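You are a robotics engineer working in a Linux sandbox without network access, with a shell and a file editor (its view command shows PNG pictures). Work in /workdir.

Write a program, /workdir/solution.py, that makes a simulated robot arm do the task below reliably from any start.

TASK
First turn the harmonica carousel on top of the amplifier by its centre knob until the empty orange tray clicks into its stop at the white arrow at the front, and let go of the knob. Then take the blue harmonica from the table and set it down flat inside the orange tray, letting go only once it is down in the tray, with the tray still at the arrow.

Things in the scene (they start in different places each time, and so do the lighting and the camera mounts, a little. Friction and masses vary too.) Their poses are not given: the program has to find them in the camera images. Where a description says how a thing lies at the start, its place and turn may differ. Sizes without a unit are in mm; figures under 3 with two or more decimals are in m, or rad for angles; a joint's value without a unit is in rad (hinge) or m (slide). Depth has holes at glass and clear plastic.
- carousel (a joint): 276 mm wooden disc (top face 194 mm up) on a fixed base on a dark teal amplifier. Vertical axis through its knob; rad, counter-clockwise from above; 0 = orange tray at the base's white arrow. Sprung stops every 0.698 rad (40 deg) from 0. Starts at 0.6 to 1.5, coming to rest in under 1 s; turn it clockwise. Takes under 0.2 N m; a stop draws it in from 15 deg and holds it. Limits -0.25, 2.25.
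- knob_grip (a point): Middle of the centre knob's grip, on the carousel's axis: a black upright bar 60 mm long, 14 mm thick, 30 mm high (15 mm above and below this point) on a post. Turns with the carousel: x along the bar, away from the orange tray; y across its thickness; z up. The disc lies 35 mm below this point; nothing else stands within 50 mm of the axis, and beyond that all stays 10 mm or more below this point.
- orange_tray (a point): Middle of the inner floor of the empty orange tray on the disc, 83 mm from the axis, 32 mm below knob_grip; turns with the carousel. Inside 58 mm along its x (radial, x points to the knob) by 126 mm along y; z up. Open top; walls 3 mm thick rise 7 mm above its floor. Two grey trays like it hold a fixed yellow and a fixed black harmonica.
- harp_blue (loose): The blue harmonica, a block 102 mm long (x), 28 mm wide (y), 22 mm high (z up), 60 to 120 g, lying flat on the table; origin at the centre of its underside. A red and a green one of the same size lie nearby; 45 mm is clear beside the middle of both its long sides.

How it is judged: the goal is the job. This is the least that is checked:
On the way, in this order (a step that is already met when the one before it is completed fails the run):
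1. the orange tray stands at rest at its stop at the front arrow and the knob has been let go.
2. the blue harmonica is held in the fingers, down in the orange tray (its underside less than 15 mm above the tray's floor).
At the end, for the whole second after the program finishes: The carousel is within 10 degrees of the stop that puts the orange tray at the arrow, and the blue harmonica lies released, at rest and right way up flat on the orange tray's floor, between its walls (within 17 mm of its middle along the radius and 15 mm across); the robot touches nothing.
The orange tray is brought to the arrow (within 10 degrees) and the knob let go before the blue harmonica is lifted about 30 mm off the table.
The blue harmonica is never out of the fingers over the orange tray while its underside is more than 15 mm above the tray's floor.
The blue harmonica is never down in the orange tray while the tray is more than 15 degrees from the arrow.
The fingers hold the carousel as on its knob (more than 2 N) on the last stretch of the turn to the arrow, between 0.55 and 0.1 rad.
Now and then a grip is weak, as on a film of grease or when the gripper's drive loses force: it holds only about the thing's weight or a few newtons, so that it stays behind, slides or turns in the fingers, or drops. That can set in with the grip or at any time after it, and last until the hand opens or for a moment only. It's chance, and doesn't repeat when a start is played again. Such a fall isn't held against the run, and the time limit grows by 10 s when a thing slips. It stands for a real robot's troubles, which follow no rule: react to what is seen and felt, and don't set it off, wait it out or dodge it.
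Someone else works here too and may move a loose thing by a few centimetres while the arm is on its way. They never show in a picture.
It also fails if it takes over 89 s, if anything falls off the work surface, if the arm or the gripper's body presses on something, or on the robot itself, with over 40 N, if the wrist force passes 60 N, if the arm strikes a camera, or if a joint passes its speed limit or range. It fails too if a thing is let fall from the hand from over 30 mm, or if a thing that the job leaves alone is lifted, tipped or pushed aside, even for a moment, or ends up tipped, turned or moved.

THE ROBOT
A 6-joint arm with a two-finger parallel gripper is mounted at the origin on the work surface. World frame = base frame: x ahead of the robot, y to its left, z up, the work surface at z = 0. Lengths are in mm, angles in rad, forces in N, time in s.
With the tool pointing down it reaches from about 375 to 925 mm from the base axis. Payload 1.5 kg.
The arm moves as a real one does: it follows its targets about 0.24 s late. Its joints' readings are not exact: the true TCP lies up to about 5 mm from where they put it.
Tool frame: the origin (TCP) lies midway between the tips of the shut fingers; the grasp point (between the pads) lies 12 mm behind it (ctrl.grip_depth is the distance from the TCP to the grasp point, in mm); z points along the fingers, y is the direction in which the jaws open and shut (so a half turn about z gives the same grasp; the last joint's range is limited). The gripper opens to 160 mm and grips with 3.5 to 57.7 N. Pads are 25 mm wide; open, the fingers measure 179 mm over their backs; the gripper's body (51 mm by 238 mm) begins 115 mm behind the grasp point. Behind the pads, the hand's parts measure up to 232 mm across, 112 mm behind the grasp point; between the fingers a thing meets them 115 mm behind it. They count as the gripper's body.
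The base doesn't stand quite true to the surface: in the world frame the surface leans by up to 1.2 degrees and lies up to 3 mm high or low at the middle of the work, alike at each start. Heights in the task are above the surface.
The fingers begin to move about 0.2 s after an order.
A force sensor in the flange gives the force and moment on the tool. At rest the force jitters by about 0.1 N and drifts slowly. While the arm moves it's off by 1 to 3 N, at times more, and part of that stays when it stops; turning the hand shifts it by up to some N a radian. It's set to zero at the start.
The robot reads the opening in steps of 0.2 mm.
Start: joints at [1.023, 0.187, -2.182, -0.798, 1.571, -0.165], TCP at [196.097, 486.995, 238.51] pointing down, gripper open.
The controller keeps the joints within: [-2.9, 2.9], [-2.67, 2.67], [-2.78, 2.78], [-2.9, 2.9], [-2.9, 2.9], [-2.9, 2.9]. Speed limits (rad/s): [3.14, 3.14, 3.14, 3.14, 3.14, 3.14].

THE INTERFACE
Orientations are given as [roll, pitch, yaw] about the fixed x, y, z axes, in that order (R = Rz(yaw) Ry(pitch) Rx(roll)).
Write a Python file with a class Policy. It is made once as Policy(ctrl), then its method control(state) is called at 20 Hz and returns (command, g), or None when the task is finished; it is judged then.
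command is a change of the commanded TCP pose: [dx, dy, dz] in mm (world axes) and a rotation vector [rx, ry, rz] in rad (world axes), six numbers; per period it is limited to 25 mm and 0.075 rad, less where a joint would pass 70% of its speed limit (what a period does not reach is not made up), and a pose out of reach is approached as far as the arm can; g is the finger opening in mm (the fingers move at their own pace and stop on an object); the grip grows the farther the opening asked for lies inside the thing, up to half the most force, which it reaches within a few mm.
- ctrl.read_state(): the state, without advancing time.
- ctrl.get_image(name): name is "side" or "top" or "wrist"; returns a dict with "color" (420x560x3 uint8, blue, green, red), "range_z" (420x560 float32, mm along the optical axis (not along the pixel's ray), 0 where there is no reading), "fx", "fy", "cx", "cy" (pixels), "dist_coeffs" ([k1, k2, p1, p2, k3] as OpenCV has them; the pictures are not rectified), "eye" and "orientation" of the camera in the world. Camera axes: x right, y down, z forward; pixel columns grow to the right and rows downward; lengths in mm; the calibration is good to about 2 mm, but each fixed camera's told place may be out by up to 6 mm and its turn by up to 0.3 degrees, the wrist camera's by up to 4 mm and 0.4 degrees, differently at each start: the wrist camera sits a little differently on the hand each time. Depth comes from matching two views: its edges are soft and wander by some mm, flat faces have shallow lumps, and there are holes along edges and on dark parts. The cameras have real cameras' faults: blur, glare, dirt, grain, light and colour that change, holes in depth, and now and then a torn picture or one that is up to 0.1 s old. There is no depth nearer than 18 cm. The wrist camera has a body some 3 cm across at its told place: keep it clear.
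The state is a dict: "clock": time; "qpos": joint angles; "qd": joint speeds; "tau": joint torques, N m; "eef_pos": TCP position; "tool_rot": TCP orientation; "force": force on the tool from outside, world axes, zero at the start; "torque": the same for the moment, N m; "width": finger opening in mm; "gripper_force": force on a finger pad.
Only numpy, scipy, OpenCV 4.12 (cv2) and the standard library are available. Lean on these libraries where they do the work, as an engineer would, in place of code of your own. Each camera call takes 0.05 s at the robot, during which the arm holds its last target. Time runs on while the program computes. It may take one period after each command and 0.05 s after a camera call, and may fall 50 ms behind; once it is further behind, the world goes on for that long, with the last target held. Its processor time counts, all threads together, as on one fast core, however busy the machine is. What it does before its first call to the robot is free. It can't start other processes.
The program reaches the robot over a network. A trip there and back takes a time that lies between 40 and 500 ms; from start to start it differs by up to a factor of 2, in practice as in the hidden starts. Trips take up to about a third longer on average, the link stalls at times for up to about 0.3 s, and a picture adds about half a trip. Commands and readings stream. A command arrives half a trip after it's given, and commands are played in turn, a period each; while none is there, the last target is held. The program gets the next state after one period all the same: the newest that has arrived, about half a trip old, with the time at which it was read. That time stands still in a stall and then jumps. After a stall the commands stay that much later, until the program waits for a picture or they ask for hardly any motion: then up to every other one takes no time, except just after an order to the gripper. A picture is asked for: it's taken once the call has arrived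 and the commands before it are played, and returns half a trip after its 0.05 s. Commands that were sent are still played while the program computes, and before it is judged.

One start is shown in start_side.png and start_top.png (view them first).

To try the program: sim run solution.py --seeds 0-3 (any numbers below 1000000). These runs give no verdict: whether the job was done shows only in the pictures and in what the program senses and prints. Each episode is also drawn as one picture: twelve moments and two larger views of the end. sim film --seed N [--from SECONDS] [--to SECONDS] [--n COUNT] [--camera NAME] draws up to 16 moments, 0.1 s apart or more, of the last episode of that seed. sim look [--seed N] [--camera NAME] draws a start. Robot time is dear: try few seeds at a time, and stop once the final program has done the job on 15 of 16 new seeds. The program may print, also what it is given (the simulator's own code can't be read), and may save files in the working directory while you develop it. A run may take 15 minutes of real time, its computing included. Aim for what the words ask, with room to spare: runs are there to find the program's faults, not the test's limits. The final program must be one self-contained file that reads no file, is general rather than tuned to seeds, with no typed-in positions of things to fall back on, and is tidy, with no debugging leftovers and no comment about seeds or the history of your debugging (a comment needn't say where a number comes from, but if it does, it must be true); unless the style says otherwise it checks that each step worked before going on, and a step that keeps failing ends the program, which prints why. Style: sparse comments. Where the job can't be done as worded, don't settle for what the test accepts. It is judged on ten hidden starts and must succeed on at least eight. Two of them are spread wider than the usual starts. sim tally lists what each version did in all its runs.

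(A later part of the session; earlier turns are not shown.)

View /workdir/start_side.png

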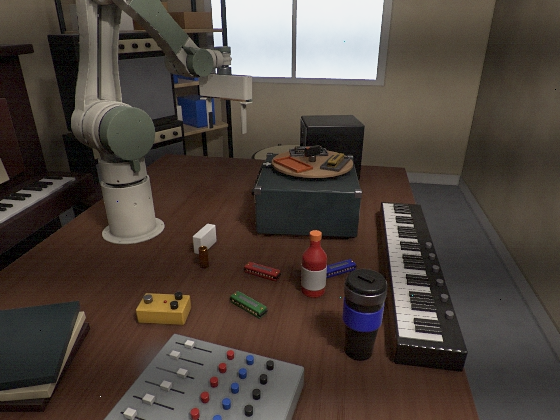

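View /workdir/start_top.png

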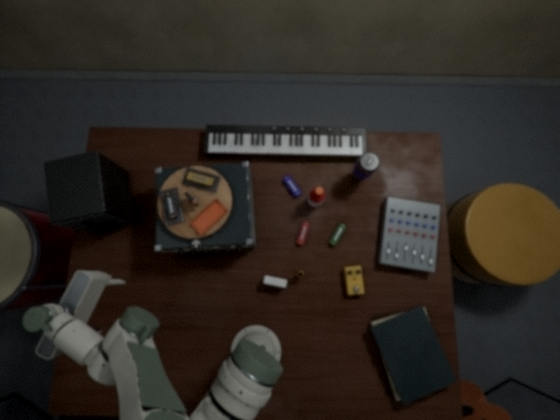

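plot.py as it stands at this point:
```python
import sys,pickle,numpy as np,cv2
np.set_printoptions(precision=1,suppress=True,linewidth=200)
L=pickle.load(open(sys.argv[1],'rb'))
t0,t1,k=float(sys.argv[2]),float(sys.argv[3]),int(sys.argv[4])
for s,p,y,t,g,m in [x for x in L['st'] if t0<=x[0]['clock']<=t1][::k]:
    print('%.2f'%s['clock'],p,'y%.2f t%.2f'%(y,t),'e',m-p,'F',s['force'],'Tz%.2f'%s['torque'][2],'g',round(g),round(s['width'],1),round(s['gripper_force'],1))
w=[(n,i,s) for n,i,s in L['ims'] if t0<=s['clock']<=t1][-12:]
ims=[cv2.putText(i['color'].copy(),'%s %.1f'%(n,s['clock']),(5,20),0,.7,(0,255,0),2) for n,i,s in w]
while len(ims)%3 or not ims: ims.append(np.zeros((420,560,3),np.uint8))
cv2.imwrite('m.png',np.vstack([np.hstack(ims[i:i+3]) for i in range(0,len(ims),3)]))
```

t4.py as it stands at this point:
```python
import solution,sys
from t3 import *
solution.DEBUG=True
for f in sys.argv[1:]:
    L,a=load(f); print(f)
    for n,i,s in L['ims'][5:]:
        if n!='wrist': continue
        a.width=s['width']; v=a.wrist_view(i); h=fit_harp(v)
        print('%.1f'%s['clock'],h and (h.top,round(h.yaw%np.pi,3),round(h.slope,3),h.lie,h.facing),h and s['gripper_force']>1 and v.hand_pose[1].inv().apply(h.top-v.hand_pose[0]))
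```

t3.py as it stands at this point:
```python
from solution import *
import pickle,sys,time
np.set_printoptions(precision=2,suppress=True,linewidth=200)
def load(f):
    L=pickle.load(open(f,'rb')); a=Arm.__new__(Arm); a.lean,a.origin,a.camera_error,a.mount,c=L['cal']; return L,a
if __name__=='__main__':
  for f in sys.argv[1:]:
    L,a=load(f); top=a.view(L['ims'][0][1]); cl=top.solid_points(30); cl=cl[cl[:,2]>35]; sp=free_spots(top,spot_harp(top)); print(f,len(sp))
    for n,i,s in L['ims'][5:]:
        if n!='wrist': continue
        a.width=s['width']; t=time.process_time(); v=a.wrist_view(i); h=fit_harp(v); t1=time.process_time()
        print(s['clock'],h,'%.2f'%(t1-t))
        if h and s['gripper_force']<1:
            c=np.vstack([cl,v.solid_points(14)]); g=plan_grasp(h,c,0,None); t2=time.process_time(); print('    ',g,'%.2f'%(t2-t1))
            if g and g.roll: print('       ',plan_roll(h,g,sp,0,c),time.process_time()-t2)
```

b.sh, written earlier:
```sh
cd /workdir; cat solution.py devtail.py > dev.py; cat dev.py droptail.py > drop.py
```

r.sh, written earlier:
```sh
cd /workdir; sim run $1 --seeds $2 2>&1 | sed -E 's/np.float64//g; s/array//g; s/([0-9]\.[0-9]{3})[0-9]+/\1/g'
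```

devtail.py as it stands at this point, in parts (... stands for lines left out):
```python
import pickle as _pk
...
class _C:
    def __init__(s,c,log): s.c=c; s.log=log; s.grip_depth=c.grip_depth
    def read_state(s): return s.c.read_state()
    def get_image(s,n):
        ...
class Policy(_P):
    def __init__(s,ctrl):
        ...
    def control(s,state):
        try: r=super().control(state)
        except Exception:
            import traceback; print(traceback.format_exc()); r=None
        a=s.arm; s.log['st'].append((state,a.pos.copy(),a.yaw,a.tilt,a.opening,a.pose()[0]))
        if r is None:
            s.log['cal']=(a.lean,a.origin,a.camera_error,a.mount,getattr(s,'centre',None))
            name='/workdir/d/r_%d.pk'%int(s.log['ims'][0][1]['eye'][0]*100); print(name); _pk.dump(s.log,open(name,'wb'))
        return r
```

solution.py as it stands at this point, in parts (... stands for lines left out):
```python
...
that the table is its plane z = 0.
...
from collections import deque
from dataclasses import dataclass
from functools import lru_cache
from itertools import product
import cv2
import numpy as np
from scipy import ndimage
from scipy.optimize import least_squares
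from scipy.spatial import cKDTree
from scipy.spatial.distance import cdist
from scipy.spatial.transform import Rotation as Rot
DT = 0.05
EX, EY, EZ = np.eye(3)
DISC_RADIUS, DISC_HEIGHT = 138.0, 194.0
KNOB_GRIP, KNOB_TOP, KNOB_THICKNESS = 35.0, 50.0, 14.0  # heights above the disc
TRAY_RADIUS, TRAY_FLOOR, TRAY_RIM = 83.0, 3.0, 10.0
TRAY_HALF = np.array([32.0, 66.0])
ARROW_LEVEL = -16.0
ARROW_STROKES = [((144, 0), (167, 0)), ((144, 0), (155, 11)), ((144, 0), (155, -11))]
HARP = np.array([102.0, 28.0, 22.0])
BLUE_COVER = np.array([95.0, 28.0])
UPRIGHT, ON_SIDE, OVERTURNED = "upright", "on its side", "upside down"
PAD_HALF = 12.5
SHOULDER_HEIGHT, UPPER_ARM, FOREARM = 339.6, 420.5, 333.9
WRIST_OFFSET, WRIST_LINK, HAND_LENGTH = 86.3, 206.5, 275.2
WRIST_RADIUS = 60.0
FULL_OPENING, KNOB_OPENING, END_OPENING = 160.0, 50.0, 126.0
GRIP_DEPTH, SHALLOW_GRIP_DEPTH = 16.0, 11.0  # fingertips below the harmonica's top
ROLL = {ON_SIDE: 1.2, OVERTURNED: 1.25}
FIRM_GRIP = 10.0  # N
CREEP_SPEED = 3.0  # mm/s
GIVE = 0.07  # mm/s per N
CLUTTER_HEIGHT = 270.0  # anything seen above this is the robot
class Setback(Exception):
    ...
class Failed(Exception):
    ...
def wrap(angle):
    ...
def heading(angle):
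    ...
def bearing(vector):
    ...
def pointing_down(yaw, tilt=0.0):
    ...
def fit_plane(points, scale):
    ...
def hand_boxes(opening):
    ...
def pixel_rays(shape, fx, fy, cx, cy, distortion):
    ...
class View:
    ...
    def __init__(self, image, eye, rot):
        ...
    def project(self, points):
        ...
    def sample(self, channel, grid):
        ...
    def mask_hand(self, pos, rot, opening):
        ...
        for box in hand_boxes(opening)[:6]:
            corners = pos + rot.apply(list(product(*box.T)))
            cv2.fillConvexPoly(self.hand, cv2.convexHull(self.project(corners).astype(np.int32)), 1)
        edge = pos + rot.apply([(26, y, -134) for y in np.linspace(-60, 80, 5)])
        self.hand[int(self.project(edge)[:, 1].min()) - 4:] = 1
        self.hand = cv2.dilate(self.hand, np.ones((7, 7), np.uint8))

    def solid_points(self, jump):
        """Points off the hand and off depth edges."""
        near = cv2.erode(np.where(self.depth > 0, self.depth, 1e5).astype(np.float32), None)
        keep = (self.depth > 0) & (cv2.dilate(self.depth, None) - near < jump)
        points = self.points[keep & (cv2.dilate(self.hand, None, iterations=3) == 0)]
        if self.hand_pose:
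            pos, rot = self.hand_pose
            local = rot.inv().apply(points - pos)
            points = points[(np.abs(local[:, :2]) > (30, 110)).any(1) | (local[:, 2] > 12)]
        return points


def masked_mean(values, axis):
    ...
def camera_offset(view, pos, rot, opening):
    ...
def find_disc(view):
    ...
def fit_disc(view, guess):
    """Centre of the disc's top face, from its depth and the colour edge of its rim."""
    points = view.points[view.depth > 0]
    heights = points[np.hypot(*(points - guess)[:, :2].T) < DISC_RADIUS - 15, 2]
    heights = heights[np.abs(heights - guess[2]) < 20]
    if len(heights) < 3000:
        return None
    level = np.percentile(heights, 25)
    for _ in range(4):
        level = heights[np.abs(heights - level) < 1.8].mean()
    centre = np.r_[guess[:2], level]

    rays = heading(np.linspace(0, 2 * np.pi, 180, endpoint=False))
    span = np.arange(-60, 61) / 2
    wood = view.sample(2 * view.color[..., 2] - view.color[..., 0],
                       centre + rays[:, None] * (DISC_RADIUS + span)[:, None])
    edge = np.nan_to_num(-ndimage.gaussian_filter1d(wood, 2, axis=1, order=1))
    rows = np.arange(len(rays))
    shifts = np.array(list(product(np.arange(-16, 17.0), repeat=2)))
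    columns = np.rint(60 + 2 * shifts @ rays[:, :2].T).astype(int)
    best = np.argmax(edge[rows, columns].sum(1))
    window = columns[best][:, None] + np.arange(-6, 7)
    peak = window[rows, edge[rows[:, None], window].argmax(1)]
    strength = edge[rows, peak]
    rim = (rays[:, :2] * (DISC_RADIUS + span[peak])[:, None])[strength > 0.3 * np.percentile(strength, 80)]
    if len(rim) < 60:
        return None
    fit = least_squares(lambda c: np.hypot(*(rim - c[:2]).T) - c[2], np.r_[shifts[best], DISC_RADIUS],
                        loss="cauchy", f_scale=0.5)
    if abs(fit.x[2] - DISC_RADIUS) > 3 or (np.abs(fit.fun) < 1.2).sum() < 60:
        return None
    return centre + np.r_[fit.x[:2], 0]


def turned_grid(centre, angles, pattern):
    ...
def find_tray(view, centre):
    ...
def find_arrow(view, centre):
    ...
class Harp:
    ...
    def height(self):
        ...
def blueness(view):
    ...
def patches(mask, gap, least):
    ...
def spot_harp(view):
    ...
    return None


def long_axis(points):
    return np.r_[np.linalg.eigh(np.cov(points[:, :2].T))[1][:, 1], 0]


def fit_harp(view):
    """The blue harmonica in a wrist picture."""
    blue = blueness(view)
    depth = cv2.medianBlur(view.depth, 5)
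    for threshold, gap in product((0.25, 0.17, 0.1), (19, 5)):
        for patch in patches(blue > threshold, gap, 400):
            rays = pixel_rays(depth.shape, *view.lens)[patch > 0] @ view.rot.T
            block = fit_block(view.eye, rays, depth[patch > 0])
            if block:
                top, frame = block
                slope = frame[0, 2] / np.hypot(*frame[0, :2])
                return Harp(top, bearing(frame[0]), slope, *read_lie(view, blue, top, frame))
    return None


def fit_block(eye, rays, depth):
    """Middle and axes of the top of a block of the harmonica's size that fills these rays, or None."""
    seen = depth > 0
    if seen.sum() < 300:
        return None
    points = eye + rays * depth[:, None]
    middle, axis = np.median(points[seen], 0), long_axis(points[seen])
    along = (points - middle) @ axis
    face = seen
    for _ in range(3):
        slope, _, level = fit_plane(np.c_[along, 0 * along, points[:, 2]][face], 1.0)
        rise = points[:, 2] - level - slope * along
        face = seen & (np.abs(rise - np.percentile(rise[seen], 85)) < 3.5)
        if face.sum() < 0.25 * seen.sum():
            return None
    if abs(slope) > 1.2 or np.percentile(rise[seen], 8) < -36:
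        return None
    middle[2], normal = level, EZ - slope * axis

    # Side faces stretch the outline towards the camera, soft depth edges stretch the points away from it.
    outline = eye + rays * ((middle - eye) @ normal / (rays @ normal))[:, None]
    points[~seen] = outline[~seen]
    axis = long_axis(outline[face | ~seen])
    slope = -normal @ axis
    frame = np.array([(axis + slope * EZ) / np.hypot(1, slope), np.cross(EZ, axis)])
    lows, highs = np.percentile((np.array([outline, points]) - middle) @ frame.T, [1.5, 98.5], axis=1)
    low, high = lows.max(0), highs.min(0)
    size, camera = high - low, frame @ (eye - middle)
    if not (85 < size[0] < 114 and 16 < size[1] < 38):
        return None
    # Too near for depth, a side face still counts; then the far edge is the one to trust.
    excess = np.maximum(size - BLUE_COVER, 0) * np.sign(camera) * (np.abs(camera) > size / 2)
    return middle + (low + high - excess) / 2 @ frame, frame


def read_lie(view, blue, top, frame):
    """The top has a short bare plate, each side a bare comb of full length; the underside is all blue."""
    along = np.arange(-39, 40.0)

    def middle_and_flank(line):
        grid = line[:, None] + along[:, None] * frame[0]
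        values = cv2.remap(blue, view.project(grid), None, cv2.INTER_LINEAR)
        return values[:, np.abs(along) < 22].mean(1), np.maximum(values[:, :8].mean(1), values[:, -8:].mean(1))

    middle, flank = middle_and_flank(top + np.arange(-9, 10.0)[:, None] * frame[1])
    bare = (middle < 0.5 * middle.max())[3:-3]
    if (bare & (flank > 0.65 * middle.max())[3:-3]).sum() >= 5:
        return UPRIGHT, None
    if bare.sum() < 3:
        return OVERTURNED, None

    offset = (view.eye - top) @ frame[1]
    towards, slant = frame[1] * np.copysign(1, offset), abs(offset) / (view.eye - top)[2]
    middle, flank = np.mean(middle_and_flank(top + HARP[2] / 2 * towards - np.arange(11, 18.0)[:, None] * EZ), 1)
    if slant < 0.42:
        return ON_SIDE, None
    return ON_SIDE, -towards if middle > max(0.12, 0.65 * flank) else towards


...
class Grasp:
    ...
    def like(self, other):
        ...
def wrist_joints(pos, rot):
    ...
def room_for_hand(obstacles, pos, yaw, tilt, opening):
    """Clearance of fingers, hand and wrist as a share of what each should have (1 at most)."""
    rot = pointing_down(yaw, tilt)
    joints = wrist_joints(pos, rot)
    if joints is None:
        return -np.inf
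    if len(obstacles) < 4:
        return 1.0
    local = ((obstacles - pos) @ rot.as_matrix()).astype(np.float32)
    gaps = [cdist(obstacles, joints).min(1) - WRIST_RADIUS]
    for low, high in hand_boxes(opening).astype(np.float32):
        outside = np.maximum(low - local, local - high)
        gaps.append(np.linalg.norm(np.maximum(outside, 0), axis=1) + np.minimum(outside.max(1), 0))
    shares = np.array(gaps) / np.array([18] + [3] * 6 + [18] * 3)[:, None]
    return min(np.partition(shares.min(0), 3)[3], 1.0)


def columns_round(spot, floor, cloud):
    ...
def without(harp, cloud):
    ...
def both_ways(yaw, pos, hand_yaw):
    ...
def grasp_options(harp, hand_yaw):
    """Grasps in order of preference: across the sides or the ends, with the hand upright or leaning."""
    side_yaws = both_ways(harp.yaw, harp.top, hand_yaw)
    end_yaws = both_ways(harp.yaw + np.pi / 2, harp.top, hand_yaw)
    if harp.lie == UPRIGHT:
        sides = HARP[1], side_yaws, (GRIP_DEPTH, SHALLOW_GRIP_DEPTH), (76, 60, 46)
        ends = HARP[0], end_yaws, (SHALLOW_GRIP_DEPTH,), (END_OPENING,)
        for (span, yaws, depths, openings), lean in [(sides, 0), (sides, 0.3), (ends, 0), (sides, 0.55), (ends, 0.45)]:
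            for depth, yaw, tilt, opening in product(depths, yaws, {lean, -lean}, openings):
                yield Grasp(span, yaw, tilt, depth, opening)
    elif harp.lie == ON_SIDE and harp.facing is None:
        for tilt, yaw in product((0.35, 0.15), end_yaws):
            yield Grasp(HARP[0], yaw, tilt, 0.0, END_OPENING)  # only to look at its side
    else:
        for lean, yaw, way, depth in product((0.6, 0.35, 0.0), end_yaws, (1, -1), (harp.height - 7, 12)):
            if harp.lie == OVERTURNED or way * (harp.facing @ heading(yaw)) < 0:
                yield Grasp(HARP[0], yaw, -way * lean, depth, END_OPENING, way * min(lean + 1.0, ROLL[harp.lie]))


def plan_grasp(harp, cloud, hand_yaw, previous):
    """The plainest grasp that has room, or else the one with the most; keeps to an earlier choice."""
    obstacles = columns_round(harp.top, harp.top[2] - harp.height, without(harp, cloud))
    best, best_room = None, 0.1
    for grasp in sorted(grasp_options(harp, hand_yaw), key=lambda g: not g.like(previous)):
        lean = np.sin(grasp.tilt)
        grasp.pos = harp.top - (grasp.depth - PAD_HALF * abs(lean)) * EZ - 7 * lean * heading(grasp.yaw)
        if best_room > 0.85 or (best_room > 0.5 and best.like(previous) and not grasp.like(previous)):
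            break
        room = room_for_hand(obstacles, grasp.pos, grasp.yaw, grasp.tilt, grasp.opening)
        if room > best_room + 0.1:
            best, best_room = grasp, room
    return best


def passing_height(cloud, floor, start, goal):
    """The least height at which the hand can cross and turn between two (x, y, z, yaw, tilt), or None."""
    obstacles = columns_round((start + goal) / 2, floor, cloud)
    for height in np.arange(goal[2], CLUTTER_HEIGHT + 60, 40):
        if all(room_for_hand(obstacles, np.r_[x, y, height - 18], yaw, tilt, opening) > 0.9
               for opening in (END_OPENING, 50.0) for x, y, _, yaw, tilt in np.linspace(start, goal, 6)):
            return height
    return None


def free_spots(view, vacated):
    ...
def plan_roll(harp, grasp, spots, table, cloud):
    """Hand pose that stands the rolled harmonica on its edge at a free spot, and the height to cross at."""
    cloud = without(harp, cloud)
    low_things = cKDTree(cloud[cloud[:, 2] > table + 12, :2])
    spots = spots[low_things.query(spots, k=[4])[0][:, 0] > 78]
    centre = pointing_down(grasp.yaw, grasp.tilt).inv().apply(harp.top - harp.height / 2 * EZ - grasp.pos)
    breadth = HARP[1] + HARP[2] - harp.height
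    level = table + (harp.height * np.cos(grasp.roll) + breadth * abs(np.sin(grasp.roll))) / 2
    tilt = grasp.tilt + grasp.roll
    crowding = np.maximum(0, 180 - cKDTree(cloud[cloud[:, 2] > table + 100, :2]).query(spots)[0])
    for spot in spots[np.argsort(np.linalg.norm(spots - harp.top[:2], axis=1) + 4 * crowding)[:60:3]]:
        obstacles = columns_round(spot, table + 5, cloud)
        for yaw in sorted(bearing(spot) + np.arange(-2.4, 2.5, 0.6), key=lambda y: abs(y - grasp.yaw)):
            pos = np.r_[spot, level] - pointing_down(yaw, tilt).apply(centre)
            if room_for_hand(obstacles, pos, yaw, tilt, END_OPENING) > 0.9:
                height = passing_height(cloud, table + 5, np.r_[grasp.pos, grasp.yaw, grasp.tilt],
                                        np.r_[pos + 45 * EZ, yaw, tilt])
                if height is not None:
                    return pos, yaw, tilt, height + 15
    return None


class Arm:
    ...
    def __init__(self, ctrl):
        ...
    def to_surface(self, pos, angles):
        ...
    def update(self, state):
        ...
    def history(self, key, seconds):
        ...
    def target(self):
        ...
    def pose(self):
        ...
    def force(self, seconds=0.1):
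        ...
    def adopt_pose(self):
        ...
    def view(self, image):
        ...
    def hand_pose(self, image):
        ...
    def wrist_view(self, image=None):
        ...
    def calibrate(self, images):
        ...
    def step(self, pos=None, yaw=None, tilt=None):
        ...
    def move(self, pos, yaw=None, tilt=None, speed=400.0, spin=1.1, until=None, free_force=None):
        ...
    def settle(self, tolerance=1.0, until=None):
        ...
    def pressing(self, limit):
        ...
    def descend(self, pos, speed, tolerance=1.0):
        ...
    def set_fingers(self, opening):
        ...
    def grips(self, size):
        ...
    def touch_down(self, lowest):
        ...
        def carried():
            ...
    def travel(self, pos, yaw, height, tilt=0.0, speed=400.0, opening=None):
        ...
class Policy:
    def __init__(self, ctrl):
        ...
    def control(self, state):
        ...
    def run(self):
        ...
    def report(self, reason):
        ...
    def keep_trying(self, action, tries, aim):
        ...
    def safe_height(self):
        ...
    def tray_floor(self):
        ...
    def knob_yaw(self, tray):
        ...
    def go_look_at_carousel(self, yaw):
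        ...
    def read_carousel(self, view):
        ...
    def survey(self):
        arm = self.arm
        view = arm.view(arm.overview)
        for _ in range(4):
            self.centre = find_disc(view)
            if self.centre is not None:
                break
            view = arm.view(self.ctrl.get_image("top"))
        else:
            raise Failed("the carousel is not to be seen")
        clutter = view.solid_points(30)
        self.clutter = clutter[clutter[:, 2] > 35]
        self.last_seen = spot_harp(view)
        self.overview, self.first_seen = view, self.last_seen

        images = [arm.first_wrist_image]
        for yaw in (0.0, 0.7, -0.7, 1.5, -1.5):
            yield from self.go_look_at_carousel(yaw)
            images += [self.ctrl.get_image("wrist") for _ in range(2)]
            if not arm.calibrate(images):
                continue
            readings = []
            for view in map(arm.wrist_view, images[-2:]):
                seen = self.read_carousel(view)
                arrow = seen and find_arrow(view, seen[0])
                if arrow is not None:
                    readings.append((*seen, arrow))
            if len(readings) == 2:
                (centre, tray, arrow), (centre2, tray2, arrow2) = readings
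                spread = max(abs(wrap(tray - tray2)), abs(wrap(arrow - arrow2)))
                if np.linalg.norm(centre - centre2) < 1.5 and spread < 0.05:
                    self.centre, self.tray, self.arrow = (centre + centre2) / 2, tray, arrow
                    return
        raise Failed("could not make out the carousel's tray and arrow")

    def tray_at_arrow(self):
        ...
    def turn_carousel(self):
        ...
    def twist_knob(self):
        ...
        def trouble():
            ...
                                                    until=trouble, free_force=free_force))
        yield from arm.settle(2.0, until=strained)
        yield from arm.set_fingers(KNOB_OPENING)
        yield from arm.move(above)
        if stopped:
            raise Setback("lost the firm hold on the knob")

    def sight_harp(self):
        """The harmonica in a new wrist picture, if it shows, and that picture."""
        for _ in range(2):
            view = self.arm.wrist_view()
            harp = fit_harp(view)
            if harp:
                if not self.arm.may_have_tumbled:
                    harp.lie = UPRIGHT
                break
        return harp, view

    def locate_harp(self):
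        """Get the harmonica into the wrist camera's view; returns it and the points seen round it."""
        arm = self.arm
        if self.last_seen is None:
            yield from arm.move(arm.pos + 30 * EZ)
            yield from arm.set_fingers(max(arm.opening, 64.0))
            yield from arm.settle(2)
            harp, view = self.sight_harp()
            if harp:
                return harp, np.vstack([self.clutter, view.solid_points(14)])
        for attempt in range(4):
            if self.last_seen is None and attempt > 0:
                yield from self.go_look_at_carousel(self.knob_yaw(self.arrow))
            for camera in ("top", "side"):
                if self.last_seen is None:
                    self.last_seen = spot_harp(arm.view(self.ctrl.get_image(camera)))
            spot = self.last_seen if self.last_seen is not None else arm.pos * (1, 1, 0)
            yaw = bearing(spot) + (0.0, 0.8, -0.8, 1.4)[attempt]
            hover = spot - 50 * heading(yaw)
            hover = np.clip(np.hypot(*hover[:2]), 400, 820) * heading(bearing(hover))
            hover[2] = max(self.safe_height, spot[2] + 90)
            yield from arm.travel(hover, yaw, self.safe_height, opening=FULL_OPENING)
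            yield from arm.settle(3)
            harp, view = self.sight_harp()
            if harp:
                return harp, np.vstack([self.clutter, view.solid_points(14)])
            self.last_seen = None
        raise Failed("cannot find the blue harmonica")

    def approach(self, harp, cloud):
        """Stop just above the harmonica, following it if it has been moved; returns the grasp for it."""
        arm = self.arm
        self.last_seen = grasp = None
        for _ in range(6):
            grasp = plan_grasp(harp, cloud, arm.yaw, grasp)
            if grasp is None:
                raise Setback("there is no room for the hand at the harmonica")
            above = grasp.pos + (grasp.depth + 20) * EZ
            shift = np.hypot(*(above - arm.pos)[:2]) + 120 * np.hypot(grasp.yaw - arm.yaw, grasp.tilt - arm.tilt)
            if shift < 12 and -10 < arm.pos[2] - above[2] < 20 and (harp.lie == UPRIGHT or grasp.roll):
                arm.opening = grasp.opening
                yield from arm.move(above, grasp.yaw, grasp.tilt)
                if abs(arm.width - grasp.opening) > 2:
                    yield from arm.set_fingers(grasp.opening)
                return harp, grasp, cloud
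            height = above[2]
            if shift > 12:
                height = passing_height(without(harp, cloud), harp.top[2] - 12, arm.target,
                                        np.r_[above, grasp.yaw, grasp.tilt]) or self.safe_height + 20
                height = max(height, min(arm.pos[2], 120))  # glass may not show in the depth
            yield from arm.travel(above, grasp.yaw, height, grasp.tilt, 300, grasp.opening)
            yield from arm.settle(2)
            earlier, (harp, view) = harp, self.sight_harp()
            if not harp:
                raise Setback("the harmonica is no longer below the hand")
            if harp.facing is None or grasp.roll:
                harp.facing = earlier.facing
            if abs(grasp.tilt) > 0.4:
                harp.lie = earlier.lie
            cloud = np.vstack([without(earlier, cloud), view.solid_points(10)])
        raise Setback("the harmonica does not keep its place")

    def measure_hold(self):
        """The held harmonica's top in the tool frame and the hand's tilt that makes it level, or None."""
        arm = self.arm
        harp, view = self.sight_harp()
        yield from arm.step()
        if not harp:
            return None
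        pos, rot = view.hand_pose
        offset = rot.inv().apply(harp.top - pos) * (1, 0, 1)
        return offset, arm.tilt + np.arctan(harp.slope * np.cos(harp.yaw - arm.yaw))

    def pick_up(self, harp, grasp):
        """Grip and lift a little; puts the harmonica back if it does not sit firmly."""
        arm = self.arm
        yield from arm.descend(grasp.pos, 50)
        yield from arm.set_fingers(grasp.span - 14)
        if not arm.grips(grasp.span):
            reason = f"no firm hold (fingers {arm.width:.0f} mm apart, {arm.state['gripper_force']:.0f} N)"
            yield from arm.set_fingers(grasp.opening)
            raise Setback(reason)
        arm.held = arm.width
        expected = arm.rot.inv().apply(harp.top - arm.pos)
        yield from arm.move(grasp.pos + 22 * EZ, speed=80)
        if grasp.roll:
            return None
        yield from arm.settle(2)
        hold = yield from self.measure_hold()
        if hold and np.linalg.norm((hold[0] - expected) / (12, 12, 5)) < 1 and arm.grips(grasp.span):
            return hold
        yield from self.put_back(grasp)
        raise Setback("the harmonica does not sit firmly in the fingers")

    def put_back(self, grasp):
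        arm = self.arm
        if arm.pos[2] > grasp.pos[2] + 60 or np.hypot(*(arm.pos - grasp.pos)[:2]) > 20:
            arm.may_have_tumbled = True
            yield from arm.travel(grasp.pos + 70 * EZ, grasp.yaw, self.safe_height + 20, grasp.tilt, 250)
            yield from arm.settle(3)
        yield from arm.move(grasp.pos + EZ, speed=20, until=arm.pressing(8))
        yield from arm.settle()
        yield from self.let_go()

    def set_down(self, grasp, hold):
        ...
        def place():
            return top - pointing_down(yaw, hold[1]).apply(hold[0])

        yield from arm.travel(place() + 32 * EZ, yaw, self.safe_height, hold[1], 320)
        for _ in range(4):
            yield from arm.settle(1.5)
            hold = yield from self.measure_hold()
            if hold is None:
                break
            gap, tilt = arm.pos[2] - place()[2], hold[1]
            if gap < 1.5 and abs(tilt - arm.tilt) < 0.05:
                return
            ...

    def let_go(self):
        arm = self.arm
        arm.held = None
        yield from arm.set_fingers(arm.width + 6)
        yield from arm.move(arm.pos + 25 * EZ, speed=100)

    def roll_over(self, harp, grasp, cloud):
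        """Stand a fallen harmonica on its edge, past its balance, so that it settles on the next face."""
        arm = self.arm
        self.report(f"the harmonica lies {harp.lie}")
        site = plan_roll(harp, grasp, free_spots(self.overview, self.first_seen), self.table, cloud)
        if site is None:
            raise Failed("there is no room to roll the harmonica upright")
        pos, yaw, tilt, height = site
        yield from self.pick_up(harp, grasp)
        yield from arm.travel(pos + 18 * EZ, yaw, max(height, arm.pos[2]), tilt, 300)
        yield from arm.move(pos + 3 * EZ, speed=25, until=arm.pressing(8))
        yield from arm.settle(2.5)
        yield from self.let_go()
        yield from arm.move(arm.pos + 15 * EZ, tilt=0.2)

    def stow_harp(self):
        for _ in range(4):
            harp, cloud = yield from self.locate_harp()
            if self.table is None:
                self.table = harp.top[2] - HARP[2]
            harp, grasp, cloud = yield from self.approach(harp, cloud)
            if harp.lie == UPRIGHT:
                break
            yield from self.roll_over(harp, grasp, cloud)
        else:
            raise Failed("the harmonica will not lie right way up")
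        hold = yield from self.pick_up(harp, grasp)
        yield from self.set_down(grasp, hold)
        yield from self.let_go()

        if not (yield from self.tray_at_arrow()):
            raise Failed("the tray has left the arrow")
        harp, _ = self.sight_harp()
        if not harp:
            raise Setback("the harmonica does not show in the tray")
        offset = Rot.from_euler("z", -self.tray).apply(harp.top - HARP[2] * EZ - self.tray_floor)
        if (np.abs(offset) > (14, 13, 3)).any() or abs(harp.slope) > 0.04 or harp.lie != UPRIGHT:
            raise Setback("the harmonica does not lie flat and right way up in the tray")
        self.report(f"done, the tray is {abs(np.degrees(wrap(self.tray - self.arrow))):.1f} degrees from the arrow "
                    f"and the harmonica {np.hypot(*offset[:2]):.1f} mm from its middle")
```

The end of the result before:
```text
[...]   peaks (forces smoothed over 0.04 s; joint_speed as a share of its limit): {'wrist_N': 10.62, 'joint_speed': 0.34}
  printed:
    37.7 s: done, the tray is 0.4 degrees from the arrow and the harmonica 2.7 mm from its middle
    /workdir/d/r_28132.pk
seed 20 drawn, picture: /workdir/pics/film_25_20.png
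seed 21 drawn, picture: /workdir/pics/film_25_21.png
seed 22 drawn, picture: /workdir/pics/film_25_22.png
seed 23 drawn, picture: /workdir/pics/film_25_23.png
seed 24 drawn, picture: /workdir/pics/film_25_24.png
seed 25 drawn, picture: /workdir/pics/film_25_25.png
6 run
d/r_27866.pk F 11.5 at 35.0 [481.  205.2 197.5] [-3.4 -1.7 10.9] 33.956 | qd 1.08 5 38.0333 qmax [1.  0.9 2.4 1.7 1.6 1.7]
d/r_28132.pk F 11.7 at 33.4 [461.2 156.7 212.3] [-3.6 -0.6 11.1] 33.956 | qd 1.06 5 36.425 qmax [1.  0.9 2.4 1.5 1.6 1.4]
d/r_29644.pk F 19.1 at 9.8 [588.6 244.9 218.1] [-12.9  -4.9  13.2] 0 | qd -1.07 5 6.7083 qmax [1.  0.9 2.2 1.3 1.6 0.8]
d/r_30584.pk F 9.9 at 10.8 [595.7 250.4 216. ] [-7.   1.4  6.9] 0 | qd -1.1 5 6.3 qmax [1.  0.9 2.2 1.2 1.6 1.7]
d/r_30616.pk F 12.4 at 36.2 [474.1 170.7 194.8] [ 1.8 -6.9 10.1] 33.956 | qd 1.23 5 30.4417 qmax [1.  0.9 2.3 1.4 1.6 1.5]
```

```bash
cd /workdir; sim film --seed 24 --from 24 --to 54 --n 16 --camera wrist;  sim film --seed 24 --from 24 --to 54 --n 16 --camera side
```

View /workdir/pics/film_25_24.png

```text
picture: /workdir/pics/part_3_24.png
picture: /workdir/pics/part_4_24.png
```

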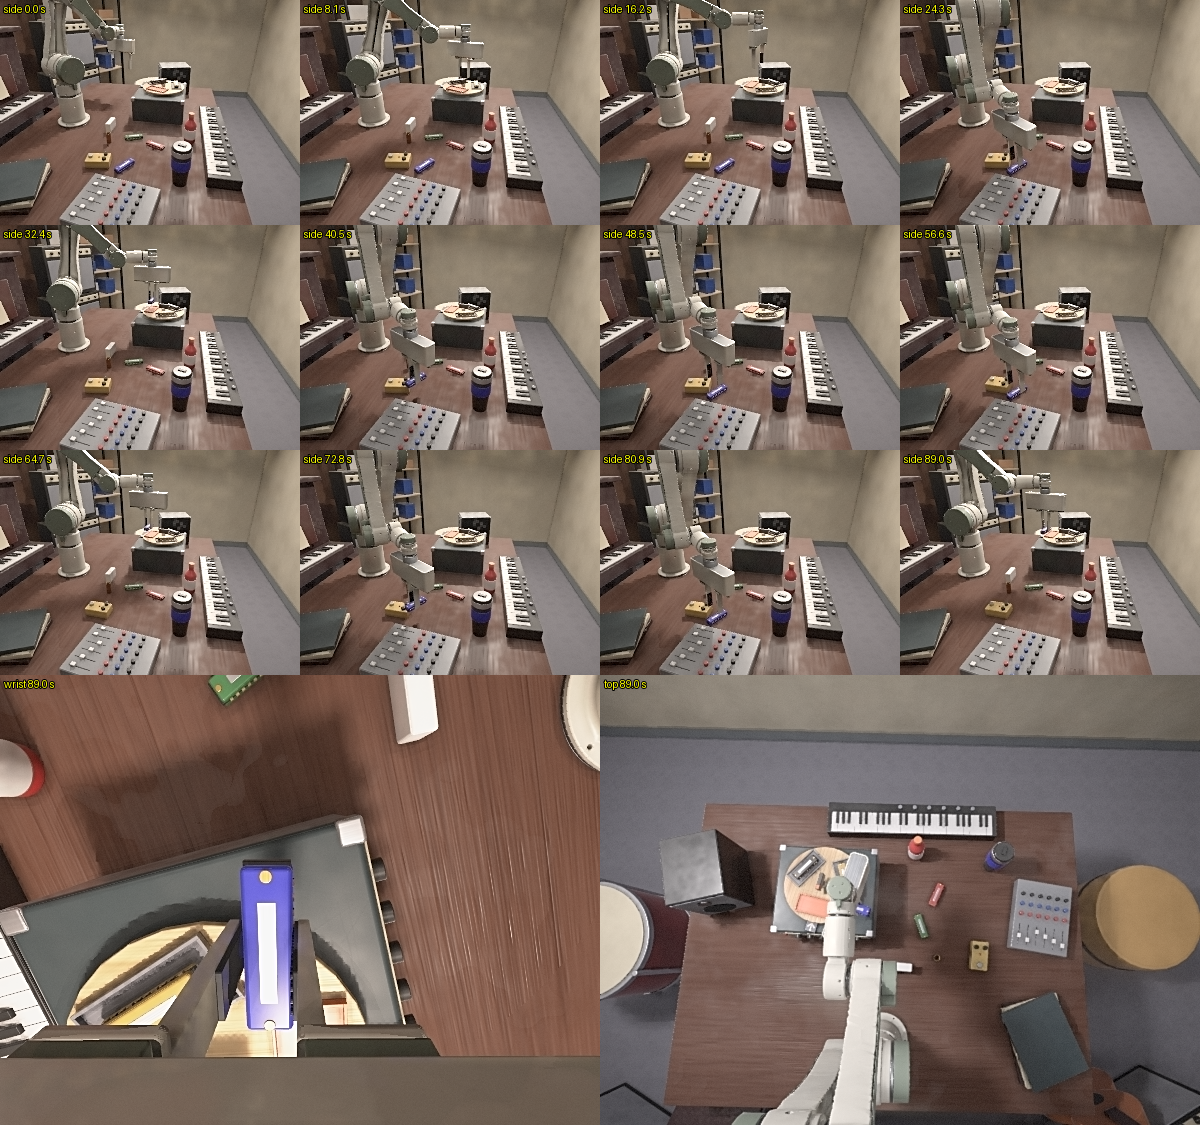

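```bash
cd /workdir; sed -i 's/^        a=s.arm; s.log/        if state["clock"]>TMAX: r=None\n        a=s.arm; s.log/; s/^_P=Policy/_P=Policy; TMAX=88/' devtail.py; sh b.sh; sed 's/TMAX=88/TMAX=56/' dev.py > dev2.py; sh r.sh dev2.py 24; f=$(ls -t d/r_* | head -1); python3 plot.py $f 22 56 1000; OPENBLAS_NUM_THREADS=1 python3 t4.py $f | sed 's/np.float64//g; s/array//g'
```

View /workdir/m.png

View /workdir/pics/part_3_24.png

```text
seed 24: ran (57.48 s, 1.46 s of it while the program computed)
  peaks (forces smoothed over 0.04 s; joint_speed as a share of its limit): {'wrist_N': 10.07, 'joint_speed': 0.35}; upsets: ['harp_blue was moved 35 mm at 19.6 s']
  printed:
    46.5 s: the harmonica has shifted too far in the fingers
    /workdir/d/r_29598.pk
seed 24 drawn, picture: /workdir/pics/film_26_24.png
1 run
22.02 [ 419.5 -406.2  121.1] y-2.15 t0.00 e [-3.1 19.2 44.7] F [2.7 0.1 0.5] Tz-0.08 g 46 46.0 0.0
d/r_29598.pk
20.1 (([ 419.55, -406.64,   24.85]), (0.981), (0.002), 'upright', None) False
23.9 (([ 417.18, -409.23,   23.16]), (0.944), (-0.004), 'upright', None) False
27.8 (([ 418.11, -408.48,   44.3 ]), (0.937), (-0.002), 'upright', None) [ -1.04  -0.46 -15.65]
33.4 None None
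33.8 None None
48.2 (([ 416.76, -410.48,   23.27]), (0.947), (-0.005), 'on its side', None) False
52.5 (([ 420.61, -407.62,   23.55]), (0.974), (-0.005), 'upright', None) False
```

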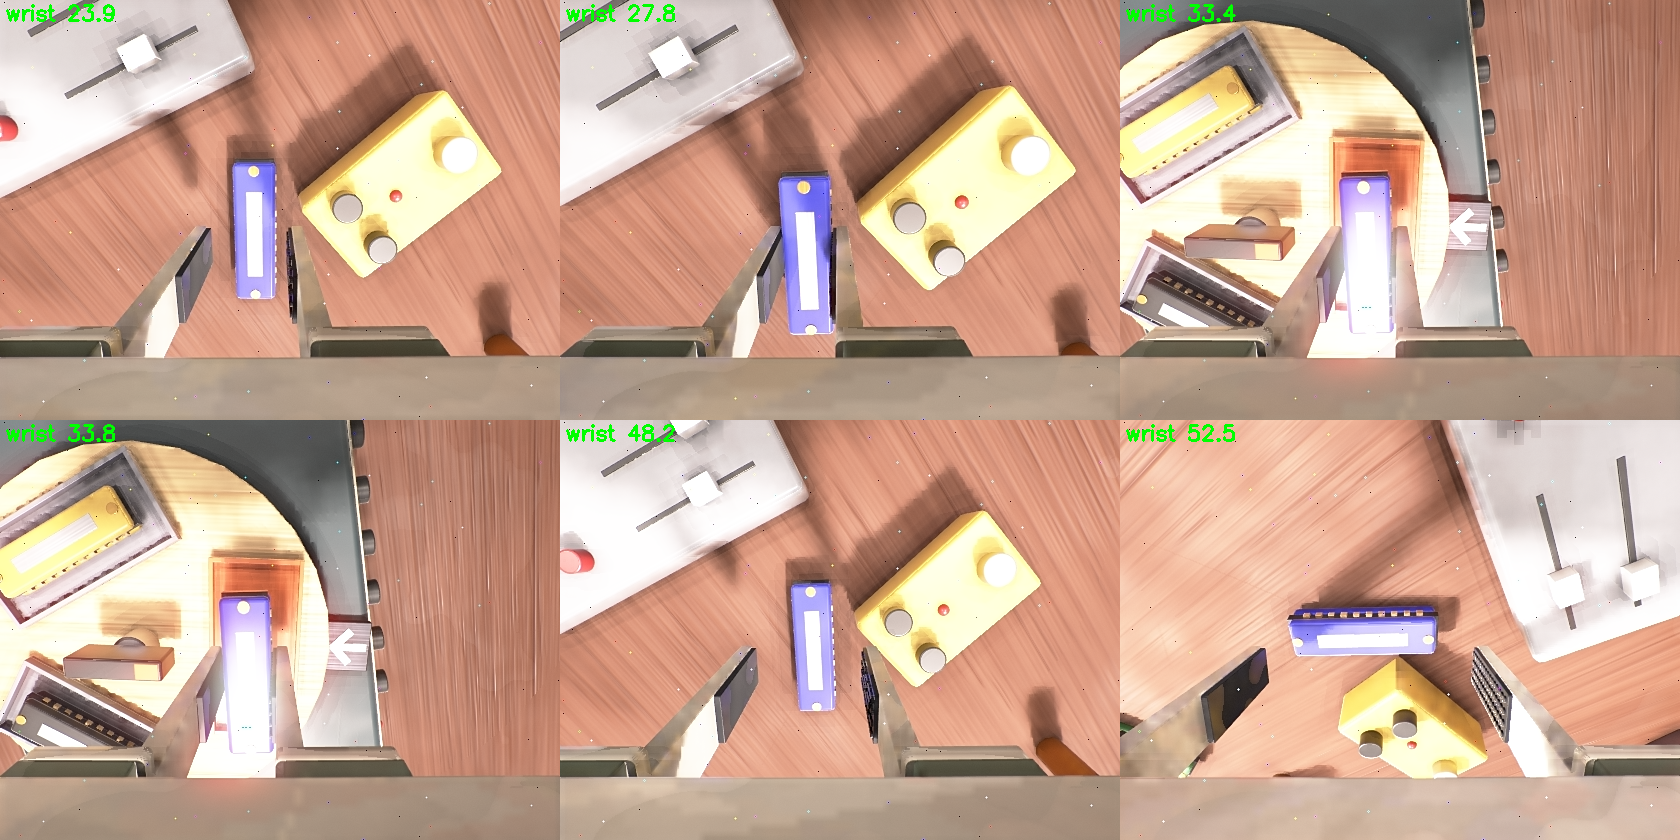

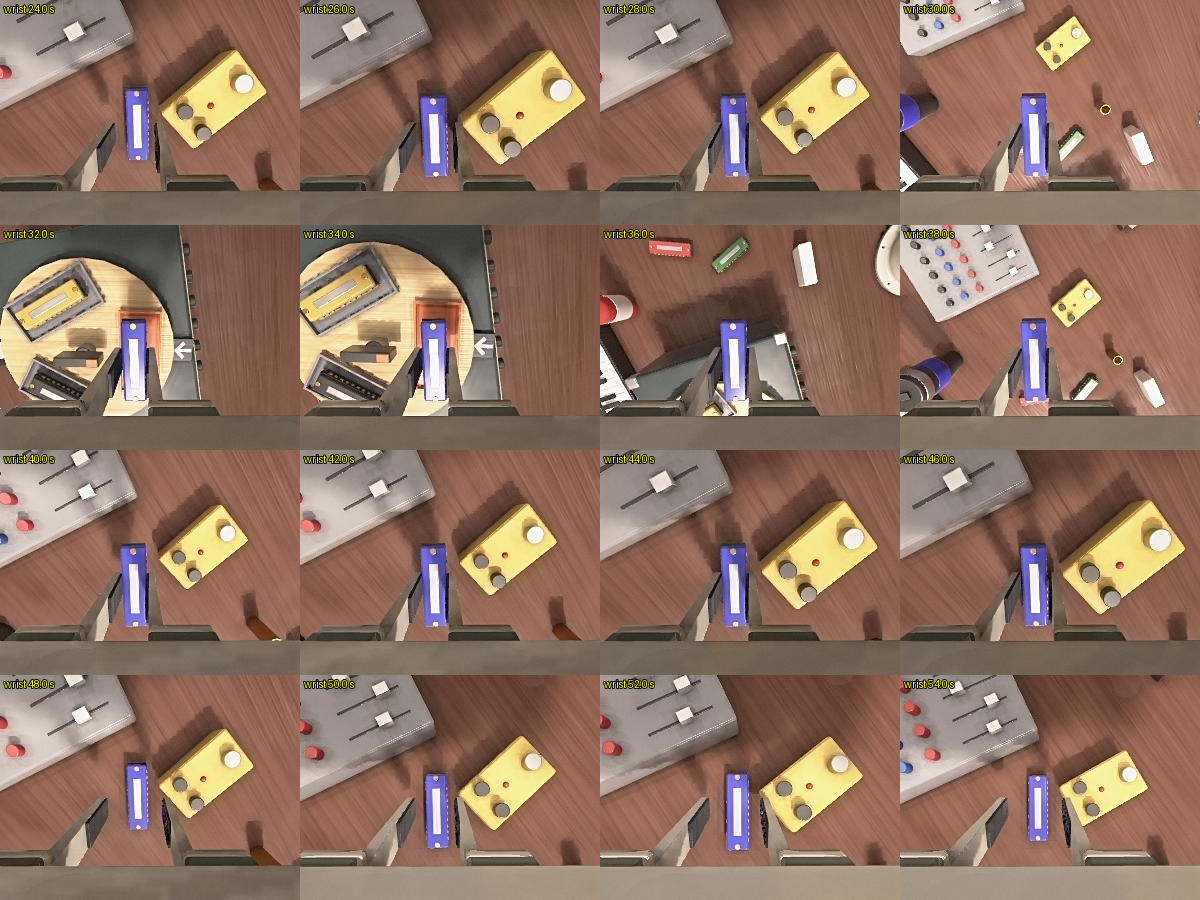

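```bash
cd /workdir; python3 - <<'E'
s=open('solution.py').read()
def rep(a,b):
    global s
    assert s.count(a)==1,(s.count(a),a)
    s=s.replace(a,b)
a=s.index("def fit_harp("); b=s.index("def fit_block(")
s=s[:a]+'''def harp_patches(view, blue, depth, expected):
    """Pixels that may be the harmonica: blue ones first, then, for glare, smooth faces in the depth."""
    for threshold, gap in product((0.25, 0.17, 0.1), (19, 5)):
        yield from patches(blue > threshold, gap, 400)
    seeds = [np.argwhere(patch).mean(0)[::-1] for patch in patches(blue > 0.15, 19, 100)][:3]
    if expected is not None:
        seeds.insert(0, view.project(expected))
    heights = (view.eye[2] + depth * (pixel_rays(depth.shape, *view.lens) @ view.rot[2])).astype(np.float32)
    for u, v in np.rint(seeds).astype(int).reshape(-1, 2):
        if 0 <= v < depth.shape[0] and 0 <= u < depth.shape[1] and depth[v, u] > 0:
            face = np.zeros(np.add(depth.shape, 2), np.uint8)
            cv2.floodFill(heights, face, (int(u), int(v)), 0, 0.7, 0.7, 4 | cv2.FLOODFILL_MASK_ONLY)
            face = cv2.dilate(face[1:-1, 1:-1], None, iterations=2) > 0
            if blue[face].mean() > 0.02:
                yield from (patch for patch in patches(face | (blue > 0.25), 5, 400) if patch[v, u])


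def fit_harp(view, expected=None):
    """The blue harmonica in a wrist picture, or None."""
    blue = blueness(view)
    depth = cv2.medianBlur(view.depth, 5)
    for patch in harp_patches(view, blue, depth, expected):
        rays = pixel_rays(depth.shape, *view.lens)[patch > 0] @ view.rot.T
        block = fit_block(view.eye, rays, depth[patch > 0])
        if block:
            top, frame, _ = block
            return Harp(top, bearing(frame[0]), frame[0, 2] / np.hypot(*frame[0, :2]), *read_lie(view, blue, *block))
    return None


'''+s[b:]
rep('''"""Middle and axes of the top of a block of the harmonica's size that fills these rays, or None."""''','''"""Middle, axes and width of the top of a harmonica-sized block that fills these rays, or None."""''')
rep("    if seen.sum() < 300:\n","    if not 300 < seen.sum() < 20000:\n")
rep("/ 2 @ frame, frame\n","/ 2 @ frame, frame, size[1]\n")
rep("def read_lie(view, blue, top, frame):","def read_lie(view, blue, top, frame, width):")
rep('''    bare = (middle < 0.5 * middle.max())[3:-3]
    if (bare & (flank > 0.65 * middle.max())[3:-3]).sum() >= 5:
        return UPRIGHT, None
    if bare.sum() < 3:
        return OVERTURNED, None
''','''    bare = (middle < 0.5 * middle.max())[3:-3]
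    comb = bare.sum() >= 3 and (bare & (flank > 0.65 * middle.max())[3:-3]).sum() < 5
    below = top - view.points[view.depth > 0]
    margin = (np.abs(below @ frame.T) - HARP[:2] / 2).max(1)
    drops = below[(margin > 4) & (margin < 20) & (below[:, 2] > 15), 2]
    tall = len(drops) > 50 and HARP[1:].mean() + 0.5 < np.median(drops) < HARP[1] + 4
    if sum([comb, tall, width < 24.3]) < 2:
        return OVERTURNED if bare.sum() < 3 and middle.max() > 0.15 else UPRIGHT, None
''')
rep('''    def solid_points(self, jump):''','''    def sees_through(self, points):
        """Which of these points the picture shows to be empty space."""
        nearest = cv2.erode(cv2.medianBlur(self.depth, 3), None)
        u, v = np.rint(self.project(points)).astype(int).T
        inside = (u >= 0) & (u < nearest.shape[1]) & (v >= 0) & (v < nearest.shape[0])
        distance = (points - self.eye) @ self.rot[:, 2]
        return inside & (distance > 0) & (nearest[v * inside, u * inside] > distance + 10)

    def solid_points(self, jump):''')
rep("np.array([18] + [3] * 6 + [18] * 3)","np.array([18] + [7] * 6 + [18] * 3)")
rep("(76, 60, 46)","(76, 60, 48, 40)")
rep("np.r_[x, y, height - 18]","np.r_[x, y, height - 14]")
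rep("arm.descend(grasp.pos, 50)","arm.descend(grasp.pos, 35)")
rep('''        self.clutter = clutter[clutter[:, 2] > 35]
''','''        self.clutter = clutter[(clutter[:, 2] > 12) & (clutter[:, 2] < CLUTTER_HEIGHT)]
''')
rep('''                    self.centre, self.tray, self.arrow = (centre + centre2) / 2, tray, arrow
''','''                    self.centre, self.tray, self.arrow = (centre + centre2) / 2, tray, arrow
                    self.clutter[:, 2] += centre[2] - DISC_HEIGHT
''')
a=s.index("    def sight_harp("); b=s.index("    def locate_harp(")
s=s[:a]+'''    def sight_harp(self, expected=None):
        """The harmonica in a new wrist picture, if it shows, and that picture."""
        for _ in range(2):
            view = self.arm.wrist_view()
            harp = fit_harp(view, expected)
            if harp:
                if not self.arm.may_have_tumbled:
                    harp.lie = UPRIGHT
                break
        return harp, view

    def sight_lying_harp(self, expected):
        """Find the harmonica and add what stands round it to what is known from other views."""
        harp, view = self.sight_harp(expected)
        if harp:
            if self.table is None:
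                self.table = harp.top[2] - HARP[2]
            points = view.solid_points(12)
            points = points[(points[:, 2] > self.table + 4) & (points[:, 2] < CLUTTER_HEIGHT)]
            self.clutter = without(harp, np.vstack([self.clutter[~view.sees_through(self.clutter)], points[::2]]))
        return harp

'''+s[b:]
rep('''view; returns it and the points seen round it."""''','''view."""''')
rep('''            harp, view = self.sight_harp()
            if harp:
                return harp, np.vstack([self.clutter, view.solid_points(14)])
        for''','''            if harp := self.sight_lying_harp(None):
                return harp
        for''')
rep('''            harp, view = self.sight_harp()
            if harp:
                return harp, np.vstack([self.clutter, view.solid_points(14)])
''','''            if harp := self.sight_lying_harp(self.last_seen):
                return harp
''')
rep("def approach(self, harp, cloud):","def approach(self, harp):")
rep("plan_grasp(harp, cloud, arm.yaw, grasp)","plan_grasp(harp, self.clutter, arm.yaw, grasp)")
rep("return harp, grasp, cloud","return harp, grasp")
rep("passing_height(without(harp, cloud), harp.top[2] - 12","passing_height(self.clutter, harp.top[2] - 12")
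rep("earlier, (harp, view) = harp, self.sight_harp()","earlier, harp = harp, self.sight_lying_harp(harp.top)")
rep("            cloud = np.vstack([without(earlier, cloud), view.solid_points(10)])\n","")
rep("harp.top[2] - harp.height, without(harp, cloud))","harp.top[2] - harp.height, cloud)")
rep("    cloud = without(harp, cloud)\n","")
rep("def roll_over(self, harp, grasp, cloud):","def roll_over(self, harp, grasp):")
rep("self.first_seen), self.table, cloud)","self.first_seen), self.table, self.clutter)")
rep('''            harp, cloud = yield from self.locate_harp()
            if self.table is None:
                self.table = harp.top[2] - HARP[2]
            harp, grasp, cloud = yield from self.approach(harp, cloud)
''','''            harp, grasp = yield from self.approach((yield from self.locate_harp()))
''')
rep("self.roll_over(harp, grasp, cloud)","self.roll_over(harp, grasp)")
rep("        harp, _ = self.sight_harp()\n","        harp, _ = self.sight_harp(self.tray_floor + HARP[2] * EZ)\n")
rep('''    def measure_hold(self):''','''    def measure_hold(self, expected):''')
rep('''        harp, view = self.sight_harp()
        yield from arm.step()''','''        harp, view = self.sight_harp(arm.pos + arm.rot.apply(expected))
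        yield from arm.step()''')
rep('''        hold = yield from self.measure_hold()
        if hold and np''','''        hold = (yield from self.measure_hold(expected)) or (expected, grasp.tilt)
        if np''')
rep('''            hold = yield from self.measure_hold()
            if hold is None:
                break
            gap, tilt = arm.pos[2] - place()[2], hold[1]
            if gap < 1.5 and abs(tilt - arm.tilt) < 0.05:
                return
''','''            seen = yield from self.measure_hold(hold[0])
            if seen is None and attempt > 0:
                break
            hold = seen or hold
            gap, tilt = arm.pos[2] - place()[2], hold[1]
            if seen and gap < 1.5 and abs(tilt - arm.tilt) < 0.05:
                return
''')
rep('''        for _ in range(4):
            yield from arm.settle(1.5)''','''        for attempt in range(4):
            yield from arm.settle(1.5)''')
rep("yield from arm.move(grasp.pos + EZ, speed=20, until=arm.pressing(8))","yield from arm.move(grasp.pos + EZ, speed=25, until=arm.pressing(8))")
rep("arm.travel(grasp.pos + 70 * EZ","arm.travel(grasp.pos + 50 * EZ")
rep("arm.pos[2] > grasp.pos[2] + 60 or","arm.pos[2] > grasp.pos[2] + 50 or")
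open('solution.py','w').write(s)
E
sh b.sh; awk 'length>120' solution.py
cat > t6.py <<'E'
import solution,sys
from t3 import *
orig=solution.harp_patches
def only_depth(view,blue,depth,expected):
    g=orig(view,blue*0+np.where(blue>0.1,0.09,blue).astype(np.float32),depth,expected); yield from g
rl=solution.read_lie
for f in sys.argv[1:]:
    L,a=load(f); print(f)
    for n,i,s in L['ims'][5:]:
        if n!='wrist': continue
        a.width=s['width']; v=a.wrist_view(i); p,R=v.hand_pose; held=s['gripper_force']>1
        e=p+R.apply([0,0,-16]) if held else None
        solution.harp_patches=orig; t=time.process_time(); h=fit_harp(v,e); t=time.process_time()-t
        solution.harp_patches=only_depth; h2=fit_harp(v,h.top+[3,2,0] if h else e)
        print('%.1f'%s['clock'],'held' if held else '',h and (h.top,round(h.yaw%np.pi,3),round(h.slope,3),h.lie),h and held and R.inv().apply(h.top-p),'| depth only',h and h2 and (h2.top-h.top,round(wrap(2*(h2.yaw-h.yaw))/2,3),h2.lie),'%.2f'%t)
E
OPENBLAS_NUM_THREADS=1 python3 t6.py d/r_* | sed 's/np.float64//g; s/array//g'
```

```text
d/r_27866.pk
18.4  (([ 456.17, -237.53,   18.65]), (0.998), (-0.007), 'upright') False | depth only (([-0.15, -0.5 ,  0.  ]), (-0.0), 'upright') 0.12
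22.1  (([ 457.59, -235.29,   17.7 ]), (1.005), (-0.002), 'upright') False | depth only (([-0.46, -0.13,  0.  ]), (0.0), 'upright') 0.07
26.2 held (([ 457.54, -235.06,   39.14]), (1.01), (-0.003), 'upright') [  0.09  -0.01 -15.92] | depth only (([-2.71,  1.  ,  0.  ]), (0.013), 'upright') 0.05
30.9 held (([481.73, 205.52, 248.48]), (1.797), (-0.001), 'upright') [  0.18   0.52 -15.91] | depth only (([-3.48, -1.16,  0.  ]), (-0.005), 'upright') 0.05
39.6  (([483.77, 203.67, 215.41]), (1.798), (-0.003), 'upright') False | depth only (([-1.06, -0.61, -0.  ]), (-0.001), 'upright') 0.05
40.0  (([483.68, 203.38, 215.43]), (1.797), (-0.001), 'upright') False | depth only (([-1.18, -0.08, -0.  ]), (0.0), 'upright') 0.05
d/r_28132.pk
16.9  (([ 538.91, -200.9 ,   34.25]), (0.589), (-0.004), 'upright') False | depth only (([-0.89,  0.65, -0.  ]), (-0.0), 'upright') 0.05
20.0  (([ 540.21, -200.1 ,   32.16]), (0.604), (-0.004), 'upright') False | depth only None 0.06
24.5 held (([ 540.07, -200.09,   53.26]), (0.608), (-0.002), 'upright') [ -0.08   0.11 -15.67] | depth only None 0.05
28.9 held (([461.37, 155.92, 264.47]), (1.589), (0.001), 'upright') [ -0.44  -0.06 -15.73] | depth only None 0.05
38.1  (([463.65, 154.94, 230.76]), (1.602), (0.003), 'upright') False | depth only None 0.05
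38.4  (([463.65, 154.98, 230.74]), (1.609), (0.003), 'upright') False | depth only None 0.05
d/r_29598.pk
20.1  (([ 419.55, -406.64,   24.85]), (0.981), (0.002), 'upright') False | depth only (([-0.75,  2.21, -0.  ]), (0.003), 'upright') 0.05
23.9  (([ 417.18, -409.23,   23.16]), (0.944), (-0.004), 'upright') False | depth only (([ 1.6 ,  2.22, -0.04]), (0.024), 'upright') 0.04
27.8 held (([ 418.11, -408.48,   44.3 ]), (0.937), (-0.002), 'upright') [ -1.04  -0.46 -15.65] | depth only (([ 5.45, -2.28, -0.01]), (0.038), 'upright') 0.04
33.4 held (([485.82, 231.41, 253.54]), (1.41), (-0.002), 'upright') [ -2.64  -4.68 -15.68] | depth only None 0.16
33.8 held (([486.08, 231.14, 252.93]), (1.41), (-0.003), 'upright') [ -2.49  -5.17 -15.65] | depth only None 0.13
48.2  (([ 416.76, -410.48,   23.27]), (0.947), (-0.005), 'upright') False | depth only (([ 2.47,  2.92, -0.04]), (0.023), 'upright') 0.04
52.5  (([ 420.61, -407.62,   23.55]), (0.974), (-0.005), 'upright') False | depth only (([-0.65,  1.32, -0.01]), (0.009), 'upright') 0.08
d/r_29644.pk
20.6  (([ 504.41, -420.14,   19.81]), (2.261), (-0.0), 'upright') False | depth only (([ 2.74,  0.51, -0.01]), (0.007), 'upright') 0.04
23.3  (([ 508.03, -420.58,   19.96]), (2.268), (0.004), 'upright') False | depth only (([-0.01,  0.57,  0.  ]), (0.0), 'upright') 0.04
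27.2 held (([ 509.32, -419.98,   41.31]), (2.262), (0.005), 'upright') [  0.57  -1.27 -15.98] | depth only (([-3.48, -2.45,  0.  ]), (0.035), 'upright') 0.04
33.1 held (([511.1 , 274.81, 250.37]), (1.204), (0.001), 'upright') [  0.31  -0.26 -16.04] | depth only None 0.05
41.7  (([512.58, 272.44, 217.46]), (1.201), (-0.004), 'upright') False | depth only (([-1.05,  0.31, -0.01]), (0.005), 'upright') 0.05
42.0  (([512.72, 272.38, 217.43]), (1.195), (-0.006), 'upright') False | depth only (([-0.8 ,  0.39, -0.01]), (0.004), 'upright') 0.05
d/r_30584.pk
18.9  (([ 602.36, -282.22,   19.91]), (1.128), (-0.011), 'upright') False | depth only (([ 0.78,  1.54, -0.02]), (-0.003), 'upright') 0.05
22.6  (([ 604.39, -279.1 ,   19.25]), (1.127), (-0.009), 'upright') False | depth only None 0.06
26.2 held (([ 604.62, -278.55,   40.47]), (1.13), (-0.009), 'upright') [  0.46   0.12 -15.92] | depth only None 0.05
31.4 held (([523.14, 287.13, 247.88]), (1.099), (-0.001), 'upright') [  0.52   0.25 -15.99] | depth only None 0.05
39.6  (([523.76, 284.52, 214.64]), (1.108), (-0.01), 'upright') False | depth only None 0.06
39.8  (([523.77, 284.46, 214.71]), (1.107), (-0.01), 'upright') False | depth only None 0.06
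d/r_30616.pk
20.8  (([ 548.53, -204.11,   13.4 ]), (2.589), (0.006), 'upright') False | depth only (([ 0.49, -0.36, -0.  ]), (0.0), 'upright') 0.05
23.6  (([ 550.33, -204.92,   13.32]), (2.587), (0.003), 'upright') False | depth only (([ 0.49,  0.8 , -0.  ]), (-0.001), 'upright') 0.04
27.7 held (([ 550.38, -205.18,   34.87]), (2.589), (0.004), 'upright') [  0.3    0.02 -16.04] | depth only (([ 0.47,  1.05, -0.  ]), (0.004), 'upright') 0.05
32.2 held (([474.38, 169.45, 245.92]), (1.789), (-0.001), 'upright') [  0.78   0.19 -16.04] | depth only (([1.81, 0.79, 0.  ]), (0.004), 'upright') 0.06
41.0  (([474.49, 172.65, 212.98]), (1.792), (0.006), 'upright') False | depth only (([-0.5 ,  0.05, -0.  ]), (-0.002), 'upright') 0.05
41.4  (([474.51, 172.88, 212.96]), (1.797), (0.006), 'upright') False | depth only (([-0.33, -0.14, -0.  ]), (0.0), 'upright') 0.04
```

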